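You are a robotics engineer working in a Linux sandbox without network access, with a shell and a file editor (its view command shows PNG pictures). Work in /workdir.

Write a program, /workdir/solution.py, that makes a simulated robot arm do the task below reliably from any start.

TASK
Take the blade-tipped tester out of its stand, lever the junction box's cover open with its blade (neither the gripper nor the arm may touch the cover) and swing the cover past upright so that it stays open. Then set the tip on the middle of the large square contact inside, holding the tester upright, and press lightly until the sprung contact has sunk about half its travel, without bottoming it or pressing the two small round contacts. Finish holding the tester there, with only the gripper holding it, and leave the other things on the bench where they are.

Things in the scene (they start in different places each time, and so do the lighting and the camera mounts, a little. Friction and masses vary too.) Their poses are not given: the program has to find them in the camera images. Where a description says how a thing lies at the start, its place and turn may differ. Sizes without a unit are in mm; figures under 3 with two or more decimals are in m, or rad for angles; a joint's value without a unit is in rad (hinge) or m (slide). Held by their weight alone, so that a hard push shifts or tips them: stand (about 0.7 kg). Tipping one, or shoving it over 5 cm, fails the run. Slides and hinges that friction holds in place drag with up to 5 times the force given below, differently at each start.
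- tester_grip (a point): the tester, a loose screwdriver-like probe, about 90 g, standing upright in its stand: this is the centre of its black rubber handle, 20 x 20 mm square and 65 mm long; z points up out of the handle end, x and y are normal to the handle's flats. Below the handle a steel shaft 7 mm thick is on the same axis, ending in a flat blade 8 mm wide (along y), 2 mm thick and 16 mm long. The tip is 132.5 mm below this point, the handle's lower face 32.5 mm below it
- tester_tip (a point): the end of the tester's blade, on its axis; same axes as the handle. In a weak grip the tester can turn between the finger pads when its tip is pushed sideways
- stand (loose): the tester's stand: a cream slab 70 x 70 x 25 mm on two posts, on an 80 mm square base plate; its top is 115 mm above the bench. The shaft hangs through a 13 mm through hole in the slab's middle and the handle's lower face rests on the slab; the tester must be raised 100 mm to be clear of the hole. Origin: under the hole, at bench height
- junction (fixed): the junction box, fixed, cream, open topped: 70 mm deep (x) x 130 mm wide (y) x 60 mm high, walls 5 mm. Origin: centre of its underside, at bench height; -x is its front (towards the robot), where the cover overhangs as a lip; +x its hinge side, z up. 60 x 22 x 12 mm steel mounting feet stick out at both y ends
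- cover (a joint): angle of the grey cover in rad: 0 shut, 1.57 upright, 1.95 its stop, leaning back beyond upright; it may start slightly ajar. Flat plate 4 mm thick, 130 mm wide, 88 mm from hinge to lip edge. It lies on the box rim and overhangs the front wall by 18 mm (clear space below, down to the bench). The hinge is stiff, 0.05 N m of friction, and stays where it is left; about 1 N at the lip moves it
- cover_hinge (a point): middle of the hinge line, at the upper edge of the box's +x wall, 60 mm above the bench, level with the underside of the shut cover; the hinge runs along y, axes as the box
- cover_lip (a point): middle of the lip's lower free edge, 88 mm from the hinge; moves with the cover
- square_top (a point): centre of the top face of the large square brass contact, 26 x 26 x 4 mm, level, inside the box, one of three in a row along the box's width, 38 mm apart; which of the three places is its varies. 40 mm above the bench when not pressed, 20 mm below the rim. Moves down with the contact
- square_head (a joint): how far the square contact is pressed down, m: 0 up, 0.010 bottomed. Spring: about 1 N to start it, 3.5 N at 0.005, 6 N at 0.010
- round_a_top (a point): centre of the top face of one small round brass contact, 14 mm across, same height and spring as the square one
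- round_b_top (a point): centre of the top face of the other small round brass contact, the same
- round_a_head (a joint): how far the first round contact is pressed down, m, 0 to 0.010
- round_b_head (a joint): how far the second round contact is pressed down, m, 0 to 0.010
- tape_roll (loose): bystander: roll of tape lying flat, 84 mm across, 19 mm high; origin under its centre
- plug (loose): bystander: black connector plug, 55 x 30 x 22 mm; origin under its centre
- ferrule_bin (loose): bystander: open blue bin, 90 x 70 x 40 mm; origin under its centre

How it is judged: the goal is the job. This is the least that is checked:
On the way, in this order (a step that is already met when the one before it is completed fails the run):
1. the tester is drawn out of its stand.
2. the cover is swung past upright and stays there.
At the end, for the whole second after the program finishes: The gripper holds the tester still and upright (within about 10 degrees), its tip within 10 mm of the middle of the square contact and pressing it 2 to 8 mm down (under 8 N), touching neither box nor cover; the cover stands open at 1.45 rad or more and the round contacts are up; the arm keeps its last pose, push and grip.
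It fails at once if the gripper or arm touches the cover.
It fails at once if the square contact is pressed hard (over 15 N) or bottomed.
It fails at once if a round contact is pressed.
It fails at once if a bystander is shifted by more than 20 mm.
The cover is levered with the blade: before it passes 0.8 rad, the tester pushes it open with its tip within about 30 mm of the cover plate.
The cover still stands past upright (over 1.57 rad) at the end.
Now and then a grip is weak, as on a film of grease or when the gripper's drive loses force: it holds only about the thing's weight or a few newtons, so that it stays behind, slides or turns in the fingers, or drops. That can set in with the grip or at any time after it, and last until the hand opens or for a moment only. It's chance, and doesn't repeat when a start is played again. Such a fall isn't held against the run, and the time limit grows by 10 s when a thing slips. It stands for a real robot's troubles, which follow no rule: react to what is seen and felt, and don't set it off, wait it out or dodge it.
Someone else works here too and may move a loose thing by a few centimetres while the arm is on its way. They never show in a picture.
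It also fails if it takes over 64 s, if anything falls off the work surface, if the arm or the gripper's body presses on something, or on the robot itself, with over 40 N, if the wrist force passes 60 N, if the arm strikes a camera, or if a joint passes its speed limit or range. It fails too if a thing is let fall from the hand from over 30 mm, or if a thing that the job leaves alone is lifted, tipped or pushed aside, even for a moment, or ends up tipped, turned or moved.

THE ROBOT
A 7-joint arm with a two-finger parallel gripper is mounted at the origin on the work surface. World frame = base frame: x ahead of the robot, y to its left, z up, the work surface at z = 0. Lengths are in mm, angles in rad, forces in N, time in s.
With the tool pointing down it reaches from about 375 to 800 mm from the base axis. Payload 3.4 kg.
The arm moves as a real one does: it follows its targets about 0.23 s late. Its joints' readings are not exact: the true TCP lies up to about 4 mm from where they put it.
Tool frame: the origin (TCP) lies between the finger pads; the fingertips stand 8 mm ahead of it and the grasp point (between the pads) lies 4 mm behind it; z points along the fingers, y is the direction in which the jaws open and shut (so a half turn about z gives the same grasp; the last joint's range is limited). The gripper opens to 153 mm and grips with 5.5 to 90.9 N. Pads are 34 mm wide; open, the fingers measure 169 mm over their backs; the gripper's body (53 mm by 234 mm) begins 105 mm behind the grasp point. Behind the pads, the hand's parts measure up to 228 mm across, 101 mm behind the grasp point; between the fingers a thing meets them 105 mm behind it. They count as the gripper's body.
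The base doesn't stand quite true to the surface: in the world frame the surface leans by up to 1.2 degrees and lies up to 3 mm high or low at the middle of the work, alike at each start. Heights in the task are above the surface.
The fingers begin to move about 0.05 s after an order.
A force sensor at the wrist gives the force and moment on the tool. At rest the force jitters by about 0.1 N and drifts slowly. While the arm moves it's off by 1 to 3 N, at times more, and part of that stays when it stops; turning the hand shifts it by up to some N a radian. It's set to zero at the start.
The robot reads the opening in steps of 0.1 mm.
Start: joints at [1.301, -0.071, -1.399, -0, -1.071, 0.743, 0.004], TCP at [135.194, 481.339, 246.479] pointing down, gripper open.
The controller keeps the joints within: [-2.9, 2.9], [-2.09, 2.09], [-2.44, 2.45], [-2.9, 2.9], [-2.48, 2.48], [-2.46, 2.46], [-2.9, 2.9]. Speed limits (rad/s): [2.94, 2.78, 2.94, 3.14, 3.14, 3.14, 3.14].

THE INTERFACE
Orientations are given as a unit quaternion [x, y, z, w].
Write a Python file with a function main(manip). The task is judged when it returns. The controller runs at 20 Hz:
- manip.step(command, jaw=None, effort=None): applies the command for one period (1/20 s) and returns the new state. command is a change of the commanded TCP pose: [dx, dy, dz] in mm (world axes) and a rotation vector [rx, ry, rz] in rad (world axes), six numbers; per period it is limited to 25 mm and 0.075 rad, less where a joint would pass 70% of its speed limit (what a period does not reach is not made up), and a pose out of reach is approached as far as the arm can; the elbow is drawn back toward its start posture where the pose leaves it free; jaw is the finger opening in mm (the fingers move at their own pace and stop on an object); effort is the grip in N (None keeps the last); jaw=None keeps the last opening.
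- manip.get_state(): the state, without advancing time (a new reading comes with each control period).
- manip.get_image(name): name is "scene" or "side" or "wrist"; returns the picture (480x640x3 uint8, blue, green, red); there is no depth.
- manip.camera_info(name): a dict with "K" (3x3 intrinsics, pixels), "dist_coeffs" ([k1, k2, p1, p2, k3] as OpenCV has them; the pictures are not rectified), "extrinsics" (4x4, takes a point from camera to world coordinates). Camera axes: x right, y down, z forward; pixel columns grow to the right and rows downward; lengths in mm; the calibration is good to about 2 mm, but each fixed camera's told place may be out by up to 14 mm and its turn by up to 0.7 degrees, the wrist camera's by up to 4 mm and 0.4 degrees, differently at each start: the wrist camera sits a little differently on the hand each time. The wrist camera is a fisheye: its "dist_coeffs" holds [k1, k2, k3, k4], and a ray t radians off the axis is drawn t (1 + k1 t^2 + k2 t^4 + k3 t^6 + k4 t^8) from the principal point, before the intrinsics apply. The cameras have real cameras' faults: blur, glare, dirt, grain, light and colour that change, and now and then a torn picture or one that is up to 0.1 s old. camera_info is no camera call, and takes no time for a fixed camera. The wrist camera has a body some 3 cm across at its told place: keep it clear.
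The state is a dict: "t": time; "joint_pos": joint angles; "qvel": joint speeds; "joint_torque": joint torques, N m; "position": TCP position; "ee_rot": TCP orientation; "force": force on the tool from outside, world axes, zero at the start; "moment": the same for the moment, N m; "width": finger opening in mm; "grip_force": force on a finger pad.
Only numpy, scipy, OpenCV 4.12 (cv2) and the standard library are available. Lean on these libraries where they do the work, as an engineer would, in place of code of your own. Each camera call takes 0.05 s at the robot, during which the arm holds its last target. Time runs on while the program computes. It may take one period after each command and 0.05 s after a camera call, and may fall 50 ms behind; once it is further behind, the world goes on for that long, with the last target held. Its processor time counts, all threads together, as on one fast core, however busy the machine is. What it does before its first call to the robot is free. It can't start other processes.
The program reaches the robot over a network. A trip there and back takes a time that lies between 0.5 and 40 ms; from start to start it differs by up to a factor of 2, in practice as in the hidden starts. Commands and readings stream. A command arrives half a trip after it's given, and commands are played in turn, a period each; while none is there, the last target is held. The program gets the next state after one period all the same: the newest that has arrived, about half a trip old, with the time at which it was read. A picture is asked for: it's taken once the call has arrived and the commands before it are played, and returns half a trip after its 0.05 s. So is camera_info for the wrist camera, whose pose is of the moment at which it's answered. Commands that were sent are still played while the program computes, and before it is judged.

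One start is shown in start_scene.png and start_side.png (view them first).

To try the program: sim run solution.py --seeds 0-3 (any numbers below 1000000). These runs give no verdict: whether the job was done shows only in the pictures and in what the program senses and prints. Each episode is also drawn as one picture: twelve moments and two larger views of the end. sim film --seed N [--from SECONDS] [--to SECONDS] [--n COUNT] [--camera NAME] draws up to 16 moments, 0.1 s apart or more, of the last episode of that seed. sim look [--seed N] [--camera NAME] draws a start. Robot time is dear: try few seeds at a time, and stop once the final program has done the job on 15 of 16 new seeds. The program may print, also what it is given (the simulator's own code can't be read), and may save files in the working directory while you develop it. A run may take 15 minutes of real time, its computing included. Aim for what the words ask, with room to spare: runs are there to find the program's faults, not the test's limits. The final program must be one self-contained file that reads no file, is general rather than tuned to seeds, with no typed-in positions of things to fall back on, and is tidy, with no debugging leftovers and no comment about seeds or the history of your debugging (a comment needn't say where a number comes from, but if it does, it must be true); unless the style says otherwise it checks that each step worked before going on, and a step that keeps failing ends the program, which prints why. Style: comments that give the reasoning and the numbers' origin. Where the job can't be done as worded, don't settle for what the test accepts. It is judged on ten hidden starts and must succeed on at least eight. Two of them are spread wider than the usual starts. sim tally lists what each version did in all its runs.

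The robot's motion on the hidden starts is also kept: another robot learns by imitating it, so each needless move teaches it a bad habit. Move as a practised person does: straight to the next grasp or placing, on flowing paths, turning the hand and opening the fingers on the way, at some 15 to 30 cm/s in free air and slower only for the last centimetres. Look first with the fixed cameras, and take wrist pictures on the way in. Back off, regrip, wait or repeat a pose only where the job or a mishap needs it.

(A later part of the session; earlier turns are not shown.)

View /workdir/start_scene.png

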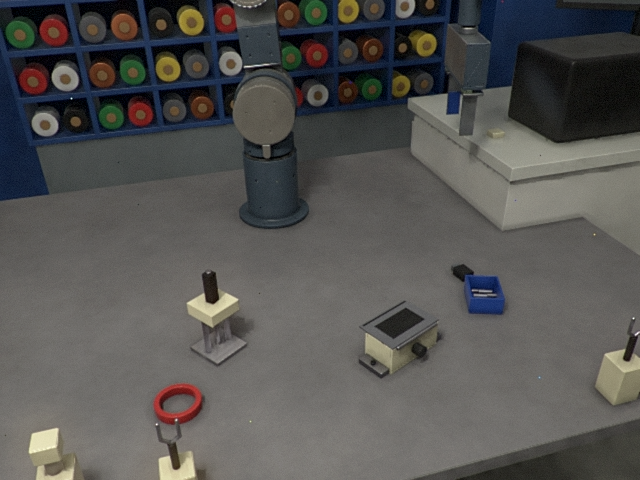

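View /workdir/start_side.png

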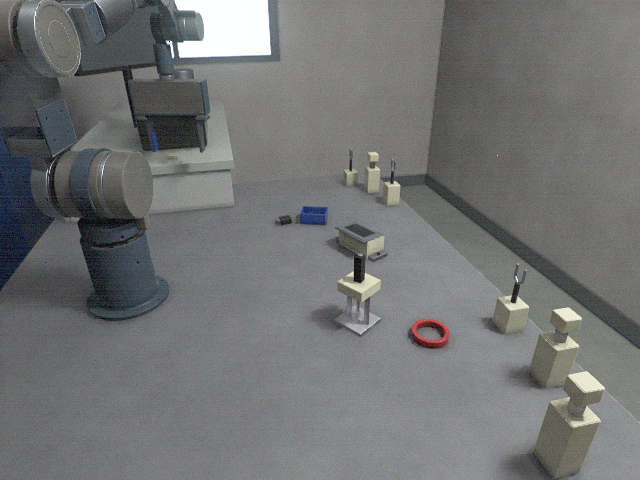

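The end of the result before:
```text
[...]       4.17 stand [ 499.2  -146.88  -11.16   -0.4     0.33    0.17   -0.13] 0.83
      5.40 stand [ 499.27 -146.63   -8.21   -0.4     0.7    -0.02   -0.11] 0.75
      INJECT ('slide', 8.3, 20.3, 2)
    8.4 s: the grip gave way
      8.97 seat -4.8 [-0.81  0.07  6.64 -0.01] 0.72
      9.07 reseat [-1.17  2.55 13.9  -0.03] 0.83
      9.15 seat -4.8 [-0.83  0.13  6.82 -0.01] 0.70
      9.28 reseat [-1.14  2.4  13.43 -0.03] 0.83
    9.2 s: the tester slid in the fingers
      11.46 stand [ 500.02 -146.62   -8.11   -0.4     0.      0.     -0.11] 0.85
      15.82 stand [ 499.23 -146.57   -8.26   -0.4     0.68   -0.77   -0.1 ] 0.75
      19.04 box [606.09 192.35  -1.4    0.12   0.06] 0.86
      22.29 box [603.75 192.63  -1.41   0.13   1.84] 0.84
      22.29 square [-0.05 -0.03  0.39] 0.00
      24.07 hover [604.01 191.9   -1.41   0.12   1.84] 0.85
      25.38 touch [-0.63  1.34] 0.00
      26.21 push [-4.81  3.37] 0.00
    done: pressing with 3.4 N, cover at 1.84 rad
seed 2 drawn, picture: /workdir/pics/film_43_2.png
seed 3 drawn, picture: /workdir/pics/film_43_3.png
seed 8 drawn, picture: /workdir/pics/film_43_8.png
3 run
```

```bash
cd /workdir; python3 - <<'E'
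import pickle,numpy as np,cv2
np.set_printoptions(precision=1,suppress=True,linewidth=200)
o=pickle.load(open('d/r2.pk','rb'))
for s in o['states']:
    if s['t']>5.9: print('%.2f'%s['t'],s['position'],s['cmd'][:3],s['force'],'%.1f %.1f'%(s['width'],s['grip_force']),s['jaw'])
ims=[]
for sd,names in((3,['fallen']),(8,['reseat','stand'])):
    o=pickle.load(open('d/r%d.pk'%sd,'rb'))
    for i,n,p,q,uv in o['notes']:
        if n in names and 9.1<o['imgs'][i][2]['t']<12:
            im=cv2.resize(o['imgs'][i][3],None,fx=2,fy=2)
            for u in uv: cv2.circle(im,tuple(np.rint(u*2+.5).astype(int)),1,(0,0,255),-1)
            ims.append(im[:800] if sd==3 else im[:800,450:850])
cv2.imwrite('a.png',np.hstack(ims))
E
```

View /workdir/a.png

```text
5.94 [ 592.  -257.6  128.2] [0. 0. 0.] [-0.2  0.5  0.4] 60.0 0.0 0
5.99 [ 592.  -257.6  128. ] [0. 0. 0.] [-0.1  0.5  0.4] 59.7 0.0 0
6.04 [ 592.  -257.6  128. ] [0. 0. 0.] [0.  0.6 0.4] 53.9 0.0 0
6.09 [ 592.  -257.6  127.9] [0. 0. 0.] [-0.1  0.6  0.4] 44.6 0.0 0
6.14 [ 591.9 -257.6  127.9] [0. 0. 0.] [-0.1  0.6  0.4] 34.2 0.0 0
6.19 [ 591.8 -257.5  127.8] [0. 0. 0.] [-0.   0.6  0.4] 23.3 0.0 0
6.24 [ 591.7 -257.5  127.8] [0. 0. 0.] [0.  0.3 1.8] 19.5 70.0 0
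6.29 [ 591.7 -257.5  127.8] [0. 0. 0.] [0.1 0.5 2.2] 19.5 70.0 0
6.34 [ 591.7 -257.5  127.8] [-0. -0.  2.] [0.2 0.4 2.6] 19.5 70.0 0
6.39 [ 591.7 -257.5  127.8] [-0.  -0.1  4. ] [0.3 0.3 3.1] 19.5 70.0 0
6.44 [ 591.7 -257.5  127.8] [-0.  -0.1  6. ] [0.8 0.1 3.2] 19.5 70.0 0
6.49 [ 591.6 -257.5  127.9] [-0.1 -0.1  8. ] [ 0.3  0.3 -1.1] 19.5 70.0 0
6.54 [ 590.9 -257.2  128.4] [-0.1 -0.2 10. ] [ 0.6  0.3 -1.5] 19.5 70.0 0
6.59 [ 590.1 -256.9  130.1] [-0.1 -0.2 10. ] [-0.   0.4 -2.5] 19.5 70.0 0
6.64 [ 589.6 -256.7  133.6] [-0.1 -0.2 10. ] [-0.5  0.5 -2.9] 19.5 70.0 0
6.69 [ 589.5 -256.8  139.4] [-0.1 -0.2 10. ] [ 0.1  0.5 -3.3] 19.5 70.0 0
6.74 [ 590.  -257.2  147.2] [-0.1 -0.2 10. ] [ 1.   0.7 -2.3] 19.5 70.0 0
6.79 [ 590.7 -257.8  156.5] [-0.1 -0.2 10. ] [ 0.8  0.9 -1.9] 19.5 70.0 0
6.84 [ 591.5 -258.3  166.5] [-0.1 -0.2 10. ] [ 1.1  0.5 -1.1] 19.5 70.0 0
6.89 [ 592.1 -258.8  176.8] [-0.1 -0.2 10. ] [ 0.5  0.2 -0.3] 19.5 70.0 0
6.94 [ 592.4 -259.2  186.9] [-0.1 -0.2 10. ] [ 0.6  0.7 -0.6] 19.5 70.0 0
6.99 [ 592.5 -259.4  196.9] [-0.1 -0.2  9. ] [ 0.4 -0.1 -1. ] 19.5 70.0 0
7.13 [ 592.4 -260.1  224.5] [-0.  -0.1  7. ] [ 0.9  0.7 -0.3] 19.5 70.0 0
7.18 [ 593.  -260.6  233.3] [-0.  -0.1  5. ] [0.1 0.3 0.5] 19.5 70.0 0
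7.23 [ 593.4 -260.9  240.1] [-0.7  2.7  3.2] [0.3 0.  0.1] 19.5 70.0 0
7.28 [ 592.8 -260.8  245.1] [-1.3  5.4  1.4] [0.1 0.  0.2] 19.5 70.0 0
7.33 [ 591.9 -260.4  249. ] [-1.9  8.1  0.4] [-0.2  0.6 -1.3] 19.5 70.0 0
7.38 [ 591.3 -259.8  252.1] [-2.6 10.9  0.4] [ 0.2  0.3 -1.1] 19.5 70.0 0
7.43 [ 590.8 -258.3  254.8] [-3.3 13.6  0.2] [ 0.6 -1.  -0.9] 19.5 70.0 0
7.48 [ 590.2 -255.2  257.3] [-3.3 13.6 -0.3] [ 0.6 -1.  -1.1] 19.5 70.0 0
7.53 [ 589.4 -250.   259.4] [-3.3 13.6 -0.8] [ 1.2 -1.5 -0.6] 19.5 70.0 0
7.58 [ 587.8 -242.5  260.9] [-3.2 13.6 -1.2] [ 1.4 -1.5  0.1] 19.5 70.0 0
7.63 [ 585.3 -232.8  262. ] [-3.2 13.5 -1.7] [ 1.  -0.9 -0.8] 19.5 70.0 0
7.68 [ 582.2 -221.5  262.6] [-3.2 13.5 -2.2] [ 0.5 -1.2 -0.2] 19.5 70.0 0
7.73 [ 578.9 -209.2  262.6] [-3.2 13.4 -2.7] [-0.1 -0.1 -1. ] 19.5 70.0 0
7.78 [ 575.4 -196.3  262.2] [-3.2 13.3 -3.1] [-0.9  0.1 -1.3] 19.5 70.0 0
7.83 [ 572.  -183.2  261.4] [-3.2 13.2 -3.5] [-0.3 -1.4 -0.6] 19.5 70.0 0
7.88 [ 568.7 -170.   260. ] [-3.1 13.1 -4. ] [-0.6 -0.9 -0.1] 19.5 70.0 0
7.93 [ 565.4 -156.7  258.2] [-3.1 13.  -4.4] [-0.7 -0.2 -0.4] 19.5 70.0 0
7.98 [ 562.2 -143.4  255.8] [-3.1 12.9 -4.8] [-0.5  0.3  0.3] 19.5 70.0 0
8.03 [ 559.  -130.2  252.9] [-3.  12.7 -5.1] [-0.4  0.7 -0.3] 19.5 70.0 0
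8.08 [ 555.8 -117.   249.6] [-3.  12.6 -5.5] [-0.3  0.6  0.2] 19.5 70.0 0
8.13 [ 552.6 -103.6  245.7] [-3.  12.4 -5.9] [-0.   0.3 -0. ] 19.5 70.0 0
8.18 [549.5 -90.3 241.4] [-2.9 12.3 -6.2] [-0.1 -0.2  0.4] 19.5 70.0 0
8.23 [546.3 -77.4 236.7] [-2.9 12.  -6.4] [-0.4  0.3 -0.1] 19.5 70.0 0
8.28 [543.2 -64.8 231.6] [-2.8 11.6 -6.6] [-0.8  0.  -0.3] 19.5 70.0 0
8.33 [540.  -52.4 226.1] [-2.7 11.2 -6.6] [-0.   0.2  0.1] 19.5 70.0 0
8.38 [536.9 -40.1 220.2] [-2.6 10.7 -6.7] [ 0.3  0.3 -0.3] 19.5 70.0 0
8.43 [533.7 -28.1 213.9] [-2.1  8.7 -5.6] [ 0.4 -0.4 -0.9] 19.5 70.0 0
8.48 [530.6 -16.3 207.4] [-1.6  6.5 -4.3] [ 0.6 -0.4 -0.4] 19.5 70.0 0
8.53 [527.6  -5.  200.7] [-1.   4.4 -2.9] [ 0.8  0.8 -0.4] 19.5 70.0 0
8.58 [524.5   5.8 193.9] [-0.6  2.4 -1.6] [-0.1  0.1 -1.9] 19.5 70.0 0
8.63 [521.6  15.8 187.4] [-0.1  0.4 -0.3] [-0.   0.3 -1.5] 19.5 70.0 0
8.68 [519.   24.5 181.6] [0. 0. 0.] [-0.5  1.3 -1.4] 19.5 70.0 0
8.73 [516.9  31.7 176.9] [0. 0. 0.] [ 0.2  1.  -2.5] 19.5 70.0 0
8.78 [515.5  37.1 173.5] [0. 0. 0.] [-0.8  0.8 -1.7] 19.5 70.0 0
8.83 [514.9  40.8 171.5] [0. 0. 0.] [-1.   0.6 -1. ] 19.5 70.0 0
8.88 [514.8  43.1 170.6] [0. 0. 0.] [-0.6  0.9 -1.2] 19.5 70.0 0
8.93 [515.3  44.2 170.6] [0. 0. 0.] [-0.3  0.7 -1.3] 19.5 70.0 0
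9.07 [517.3  44.2 172.3] [ 0.3 -0.7 -1.3] [-0.5  0.1 -0.5] 19.5 70.0 0
9.12 [517.7  44.1 172.6] [ 0.7 -1.3 -2.6] [-0.2 -0.1 -0.5] 19.5 70.0 0
9.18 [517.8  44.  172.6] [ 1.  -2.  -3.9] [-0.4 -0.  -0.5] 19.5 70.0 0
9.22 [517.9  44.  172.2] [ 1.4 -2.6 -5.2] [-0.4 -0.1 -0.8] 19.5 70.0 0
9.28 [518.3  43.9 171.6] [ 1.7 -3.3 -6.5] [-0.4  0.1 -0.5] 19.5 70.0 0
9.32 [519.1  43.4 170.4] [ 1.4 -2.7 -5.3] [-0.4  0.3  0.3] 19.5 70.0 0
9.38 [520.2  42.5 168.1] [ 1.6 -2.1 -3.6] [-0.5  0.6  0.8] 19.5 70.0 0
9.43 [521.2  41.  164.3] [ 1.9 -1.5 -1.9] [-0.2  0.7  0.7] 19.5 70.0 0
9.47 [522.   38.8 159.4] [ 2.1 -0.8 -0.2] [ 0.2  0.4 -0.2] 19.5 70.0 0
9.53 [522.6  36.1 153.8] [ 2.3 -0.2  1.5] [-0.6 -0.6 -1.3] 19.5 70.0 0
9.57 [523.2  33.5 148.6] [ 2.9 -0.2  1.9] [-0.2 -0.6 -1.4] 19.5 70.0 0
9.62 [524.1  31.3 144.6] [ 2.4 -0.2  1.6] [-0.8 -0.4 -1.1] 19.5 70.0 0
9.68 [525.6  29.8 142.4] [ 1.8 -0.2  2.2] [-0.5 -0.  -1.1] 19.5 70.0 0
9.72 [527.7  28.8 141.8] [ 1.3 -0.1  2.8] [-0.5 -0.5 -1.4] 19.5 70.0 0
9.78 [530.6  28.4 142.7] [ 0.9 -0.1  3.4] [-0.8 -0.5 -1.4] 19.5 70.0 0
9.82 [533.7  28.2 144.8] [ 0.5 -0.1  4. ] [ 0.  -0.3 -1.3] 19.5 70.0 0
9.88 [536.2  28.1 147.2] [ 0.6 -0.1  4.9] [-0.3  0.2 -1.3] 19.5 70.0 0
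9.93 [538.2  28.1 149.9] [ 0.9 -0.2  4.9] [-0.5 -0.5 -1. ] 19.5 70.0 0
9.97 [539.2  27.9 152.5] [ 1.3 -0.2  4.9] [-2.4 -0.1 -3.1] 19.5 70.0 0
10.03 [539.2  27.7 154.8] [ 1.7 -0.2  4.8] [-3.7  1.  -3.7] 19.5 70.0 0
10.07 [539.7  27.6 158. ] [ 2.1 -0.2  4.6] [-4.6  0.4 -3.8] 19.5 70.0 0
10.12 [540.5  27.5 161.8] [ 2.5 -0.2  4.4] [-5.5  0.4 -3.6] 19.5 70.0 0
10.18 [541.5  27.4 166.2] [ 2.8 -0.3  4.3] [-6.2  0.6 -3. ] 19.5 70.0 0
10.22 [542.9  27.2 170.9] [ 3.  -0.3  4. ] [-5.7  0.1 -2.5] 19.5 70.0 0
10.28 [544.5  27.  175.7] [ 3.1 -0.3  3.9] [-4.7  0.1 -3.1] 19.5 70.0 0
10.32 [546.7  26.8 180.5] [ 3.3 -0.3  3.8] [-3.8 -0.4 -3.1] 19.5 70.0 0
10.38 [549.2  26.5 185.3] [ 3.4 -0.3  3.6] [-4.3 -0.4 -2.5] 19.5 70.0 0
10.43 [552.1  26.3 190. ] [ 3.6 -0.3  3.5] [-3.4 -0.3 -2.9] 19.5 70.0 0
10.47 [555.2  26.  194.5] [ 3.7 -0.3  3.4] [-3.5 -0.1 -3.2] 19.5 70.0 0
10.53 [558.5  25.7 198.8] [ 3.8 -0.3  3.3] [-2.7  0.4 -2.8] 19.5 70.0 0
10.57 [561.8  25.4 202.8] [ 3.9 -0.3  3.1] [-2.7  0.5 -3.2] 19.5 70.0 0
10.62 [565.3  25.  206.6] [ 4.  -0.3  3. ] [-2.4  0.5 -3. ] 19.5 70.0 0
10.68 [568.8  24.7 210.2] [ 4.1 -0.3  2.9] [-2.3  1.1 -2.8] 19.5 70.0 0
10.72 [572.4  24.4 213.6] [ 4.1 -0.3  2.8] [-2.7  0.8 -2.7] 19.5 70.0 0
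10.78 [576.1  24.1 216.9] [ 4.2 -0.3  2.7] [-2.5  0.4 -2.5] 19.5 70.0 0
10.82 [580.   23.8 220.1] [ 4.3 -0.3  2.5] [-3.  -0.2 -2.5] 19.5 70.0 0
10.88 [583.9  23.5 223.2] [ 4.4 -0.3  2.4] [-3.2  0.4 -2.3] 19.5 70.0 0
10.93 [587.9  23.1 226.2] [ 4.4 -0.3  2.3] [-2.6 -0.1 -2.1] 19.5 70.0 0
10.97 [592.1  22.8 229.1] [ 4.5 -0.3  2.1] [-2.6  0.5 -1.9] 19.5 70.0 0
11.03 [596.3  22.5 231.8] [ 4.6 -0.3  2. ] [-3.   0.1 -1.9] 19.5 70.0 0
11.07 [600.6  22.1 234.4] [ 4.6 -0.3  1.9] [-2.5  0.4 -1.5] 19.5 70.0 0
11.12 [604.9  21.8 236.9] [ 4.7 -0.3  1.7] [-3.1  0.6 -1.8] 19.5 70.0 0
11.18 [609.4  21.5 239.2] [ 4.7 -0.3  1.6] [-2.8  0.4 -2.3] 19.5 70.0 0
11.22 [613.9  21.1 241.4] [ 4.8 -0.3  1.4] [-2.8 -0.1 -1.7] 19.5 70.0 0
11.28 [618.4  20.8 243.5] [ 4.8 -0.3  1.3] [-2.8  0.9 -1.4] 19.5 70.0 0
11.32 [623.   20.5 245.4] [ 4.8 -0.3  1.2] [-3.3 -0.2 -2.4] 19.5 70.0 0
11.38 [627.7  20.1 247.2] [ 4.9 -0.3  1. ] [-2.9 -0.7 -2.1] 19.5 70.0 0
11.43 [632.4  19.8 248.9] [ 4.9 -0.3  0.9] [-2.5  0.7 -1.8] 19.5 70.0 0
11.47 [637.2  19.5 250.4] [ 4.9 -0.3  0.7] [-2.6  0.2 -1.9] 19.5 70.0 0
11.53 [642.   19.1 251.8] [ 4.9 -0.3  0.6] [-2.7  0.2 -2.8] 19.5 70.0 0
11.57 [646.8  18.8 253. ] [ 5.  -0.3  0.4] [-2.6  0.4 -2.4] 19.5 70.0 0
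11.62 [651.6  18.4 254.1] [ 5.  -0.3  0.3] [-2.5  0.5 -2.4] 19.5 70.0 0
11.68 [656.4  18.1 255. ] [ 5.  -0.3  0.1] [-3.6 -0.1 -2.3] 19.5 70.0 0
11.72 [661.4  17.8 255.8] [ 5.  -0.3 -0. ] [-3.   0.8 -1.3] 19.5 70.0 0
11.78 [666.3  17.4 256.5] [ 5.  -0.3 -0.2] [-2.8  0.3 -1.3] 19.5 70.0 0
11.82 [671.4  17.1 257. ] [ 4.6 -0.3 -0.3] [-3.2 -0.3 -1.4] 19.5 70.0 0
11.88 [676.4  16.7 257.4] [ 3.6 -0.2 -0.3] [-2.8 -0.1 -1.2] 19.5 70.0 0
11.93 [681.5  16.4 257.7] [ 2.7 -0.2 -0.2] [-3.1  0.3 -0.9] 19.5 70.0 0
11.97 [686.5  16.1 257.8] [ 1.7 -0.1 -0.2] [-2.6  0.6 -0.7] 19.5 70.0 0
12.03 [691.6  15.7 257.7] [ 0.7 -0.  -0.1] [-2.5  0.1 -1.4] 19.5 70.0 0
12.07 [696.2  15.4 257.5] [0. 0. 0.] [-2.1  0.3 -1.3] 19.5 70.0 0
12.12 [700.1  15.1 257.1] [0. 0. 0.] [-1.9  0.4 -1.8] 19.5 70.0 0
12.18 [703.1  14.9 256.7] [0. 0. 0.] [-1.8  0.5 -1. ] 19.5 70.0 0
12.22 [705.1  14.8 256.3] [0. 0. 0.] [-1.3 -0.1  0.2] 19.5 70.0 0
12.43 [706.3  14.6 255.6] [-1.2  0.9 -1. ] [ 0.2 -0.1 -1. ] 19.5 70.0 0
12.48 [706.   14.6 255.6] [-2.4  1.9 -1.9] [ 0.2 -0.2 -1.1] 19.5 70.0 0
12.53 [705.8  14.6 255.7] [-3.6  2.8 -2.9] [ 0.2 -0.1 -1.1] 19.5 70.0 0
12.58 [705.7  14.6 255.6] [-4.8  3.8 -3.8] [ 0.4 -0.2 -0.9] 19.5 70.0 0
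12.63 [705.5  14.8 255.1] [-6.   4.7 -4.8] [ 0.4 -0.9 -0.4] 19.5 70.0 0
12.68 [704.7  15.6 253.8] [-6.   4.7 -4.8] [ 0.9 -0.8  0.2] 19.5 70.0 0
12.73 [702.5  17.5 251.7] [-6.   4.7 -4.8] [ 1.7 -0.7 -0.3] 19.5 70.0 0
12.78 [699.   20.2 248.7] [-6.   4.7 -4.8] [ 1.3  0.2 -0.6] 19.5 70.0 0
12.83 [694.5  23.7 245. ] [-6.   4.7 -4.8] [ 0.6  0.1 -0.1] 19.5 70.0 0
12.88 [689.3  27.7 240.9] [-5.4  4.3 -4.3] [ 0.6  0.6 -0.7] 19.5 70.0 0
12.93 [683.7  32.  236.6] [-4.2  3.3 -4.6] [ 0.3 -0.2 -0.8] 19.5 70.0 0
12.98 [677.8  36.5 232.1] [-3.   2.4 -4.8] [ 0.5 -0.8 -1. ] 19.5 70.0 0
13.03 [672.   41.1 227.6] [-1.8  1.5 -5.1] [-0.1  0.4 -1.3] 19.5 70.0 0
13.08 [666.5  45.4 223.2] [-0.6  0.6 -5.3] [-0.1  0.3 -1. ] 19.5 70.0 0
13.13 [661.6  49.2 218.7] [ 0.   0.1 -6. ] [-0.3  0.6 -0.8] 19.5 70.0 0
13.18 [657.5  52.5 214.1] [ 0.   0.1 -6. ] [-0.2  0.1 -1.5] 19.5 70.0 0
13.23 [654.5  55.  209.4] [ 0.   0.1 -5.6] [-0.3  0.6 -0.9] 19.5 70.0 0
13.28 [652.4  56.8 204.4] [ 0.   0.1 -4.4] [-0.1  1.3 -0.8] 19.5 70.0 0
13.33 [651.1  58.  199.1] [ 0.   0.1 -3.2] [-0.1  0.4 -1.1] 19.5 70.0 0
13.38 [650.4  58.8 193.6] [ 0.  0. -2.] [ 0.  -0.2 -1.3] 19.5 70.0 0
13.43 [649.9  59.2 188. ] [ 0.   0.  -0.8] [-0.2  0.3 -1.8] 19.5 70.0 0
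13.48 [649.4  59.4 183.1] [0. 0. 0.] [ 0.   0.3 -1.4] 19.5 70.0 0
13.53 [648.9  59.4 178.9] [0. 0. 0.] [-0.1  0.4 -1.5] 19.5 70.0 0
13.58 [648.8  59.5 175.6] [0. 0. 0.] [-0.1 -0.3 -2.1] 19.5 70.0 0
13.63 [648.8  59.5 173.3] [0. 0. 0.] [ 0.5 -0.  -1.6] 19.5 70.0 0
13.68 [649.   59.6 171.9] [0. 0. 0.] [ 0.6  0.1 -1.5] 19.5 70.0 0
13.73 [649.3  59.7 171.2] [0. 0. 0.] [ 0.3  0.1 -1.5] 19.5 70.0 0
13.78 [649.6  59.8 171. ] [0. 0. 0.] [ 0.5  0.  -1.3] 19.5 70.0 0
13.83 [649.8  59.9 170.8] [0. 0. 0.] [ 0.5 -0.  -1.2] 19.5 70.0 0
13.88 [650.   59.9 170.7] [0. 0. 0.] [ 0.5  0.1 -1.2] 19.5 70.0 0
13.93 [650.   60.  170.5] [0. 0. 0.] [ 0.6 -0.  -1.3] 19.5 70.0 0
13.98 [650.   60.  170.3] [0. 0. 0.] [ 0.4  0.1 -1.3] 19.5 70.0 0
14.03 [650.   60.  170.1] [0. 0. 0.] [ 0.3 -0.1 -1.4] 19.5 70.0 0
14.08 [649.9  60.  170. ] [0. 0. 0.] [ 0.3  0.  -1.3] 19.5 70.0 0
14.22 [649.9  60.1 169.8] [0. 0. 0.] [ 0.4  0.1 -1.3] 19.5 70.0 0
14.28 [649.8  60.1 169.8] [0. 0. 0.] [ 0.4  0.  -1.4] 19.5 70.0 0
14.32 [649.7  60.1 169.8] [0. 0. 0.] [ 0.4  0.3 -1.3] 19.5 70.0 0
14.38 [649.6  60.1 169.7] [0. 0. 0.] [ 0.4  0.  -1.2] 19.5 70.0 0
14.43 [649.6  60.  169.6] [ 0.  -0.1 -0.3] [ 0.5  0.1 -1.2] 19.5 70.0 0
14.47 [649.5  60.  169.6] [ 0.1 -0.1 -0.6] [ 0.4  0.1 -1.2] 19.5 70.0 0
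14.53 [649.4  60.  169.5] [ 0.1 -0.1 -0.6] [ 0.3  0.2 -1.3] 19.5 70.0 0
14.57 [649.5  60.  169.4] [ 0.1 -0.1 -0.7] [ 0.3  0.2 -1.1] 19.5 70.0 0
14.62 [649.5  60.  169.3] [ 0.1 -0.1 -0.8] [ 0.4  0.2 -1. ] 19.5 70.0 0
14.68 [649.6  60.1 169. ] [ 0.  -0.1 -0.6] [ 0.5  0.2 -1.1] 19.5 70.0 0
14.72 [649.6  60.1 168.6] [ 0.   0.  -0.4] [ 0.4  0.1 -1.1] 19.5 70.0 0
14.78 [649.6  60.1 168. ] [ 0.   0.  -0.5] [ 0.1  0.4 -1. ] 19.5 70.0 0
14.82 [649.5  60.  167.3] [ 0.   0.  -0.5] [ 0.  -0.1 -1.2] 19.5 70.0 0
14.88 [649.4  60.  166.6] [ 0.   0.  -0.5] [ 0.1  0.  -1.1] 19.5 70.0 0
14.93 [649.3  60.  166. ] [ 0.   0.  -0.5] [-0.2  0.2 -1.1] 19.5 70.0 0
14.97 [649.3  60.  165.4] [ 0.   0.  -0.5] [-0.  0. -1.] 19.5 70.0 0
15.03 [649.3  60.  164.9] [ 0.   0.  -0.5] [-0.2  0.1 -1. ] 19.5 70.0 0
15.07 [649.3  59.9 164.4] [ 0.   0.  -0.5] [-0.   0.4 -0.9] 19.5 70.0 0
15.12 [649.3  59.8 164. ] [ 0.   0.  -0.5] [-0.2  0.3 -0.8] 19.5 70.0 0
15.18 [649.4  59.8 163.5] [ 0.   0.  -0.5] [-0.4  0.4 -1. ] 19.5 70.0 0
15.22 [649.4  59.7 163.1] [ 0.   0.  -0.5] [-0.   0.2 -0.9] 19.5 70.0 0
15.28 [649.5  59.6 162.6] [ 0.   0.  -0.5] [-0.1  0.1 -1.1] 19.5 70.0 0
15.32 [649.6  59.6 162.1] [ 0.   0.  -0.5] [-0.   0.4 -0.7] 19.5 70.0 0
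15.38 [649.6  59.6 161.6] [ 0.   0.  -0.5] [ 0.1  0.5 -0.8] 19.5 70.0 0
15.43 [649.6  59.6 161.1] [ 0.   0.  -0.5] [ 0.4  0.3 -0.7] 19.5 70.0 0
15.47 [649.7  59.6 160.6] [ 0.   0.  -0.5] [-0.1  0.2 -0.3] 19.5 70.0 0
15.53 [649.7  59.6 160.1] [ 0.   0.  -0.5] [-0.   0.2 -0.7] 19.5 70.0 0
15.57 [649.7  59.6 159.6] [ 0.   0.  -0.5] [-0.2  0.4 -0.5] 19.5 70.0 0
15.62 [649.7  59.6 159.1] [ 0.   0.  -0.5] [-0.1  0.3  0.2] 19.5 70.0 0
15.68 [649.7  59.6 158.7] [ 0.   0.  -0.4] [0.  0.4 0.3] 19.5 70.0 0
15.72 [649.7  59.6 158.2] [ 0.   0.  -0.3] [-0.2  0.1  0.5] 19.5 70.0 0
15.78 [649.8  59.6 157.8] [ 0.   0.  -0.2] [-0.2  0.3  0.6] 19.5 70.0 0
15.82 [649.8  59.6 157.3] [ 0.   0.  -0.1] [-0.4  0.5  0.9] 19.5 70.0 0
15.88 [649.8  59.6 156.9] [ 0.  0. -0.] [-0.5  0.5  1.2] 19.5 70.0 0
15.93 [649.8  59.6 156.5] [0. 0. 0.] [-0.3  0.6  1.5] 19.5 70.0 0
15.97 [649.8  59.6 156.1] [0. 0. 0.] [-0.3  0.4  1.5] 19.5 70.0 0
16.02 [649.8  59.6 155.9] [0. 0. 0.] [-0.4  0.3  1.9] 19.5 70.0 0
16.07 [649.8  59.6 155.7] [0. 0. 0.] [-0.6  0.5  1.9] 19.5 70.0 0
16.12 [649.8  59.6 155.6] [0. 0. 0.] [-0.6  0.5  1.9] 19.5 70.0 0
16.27 [650.   59.6 155.5] [0. 0. 0.] [-0.4  0.2  1.9] 19.5 70.0 0
16.32 [650.   59.6 155.5] [0. 0. 0.] [-0.5  0.2  2. ] 19.5 70.0 0
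16.37 [650.   59.6 155.5] [0. 0. 0.] [-0.5  0.2  2. ] 19.5 70.0 0
16.42 [650.   59.6 155.5] [0. 0. 0.] [-0.4  0.2  2. ] 19.5 70.0 0
```

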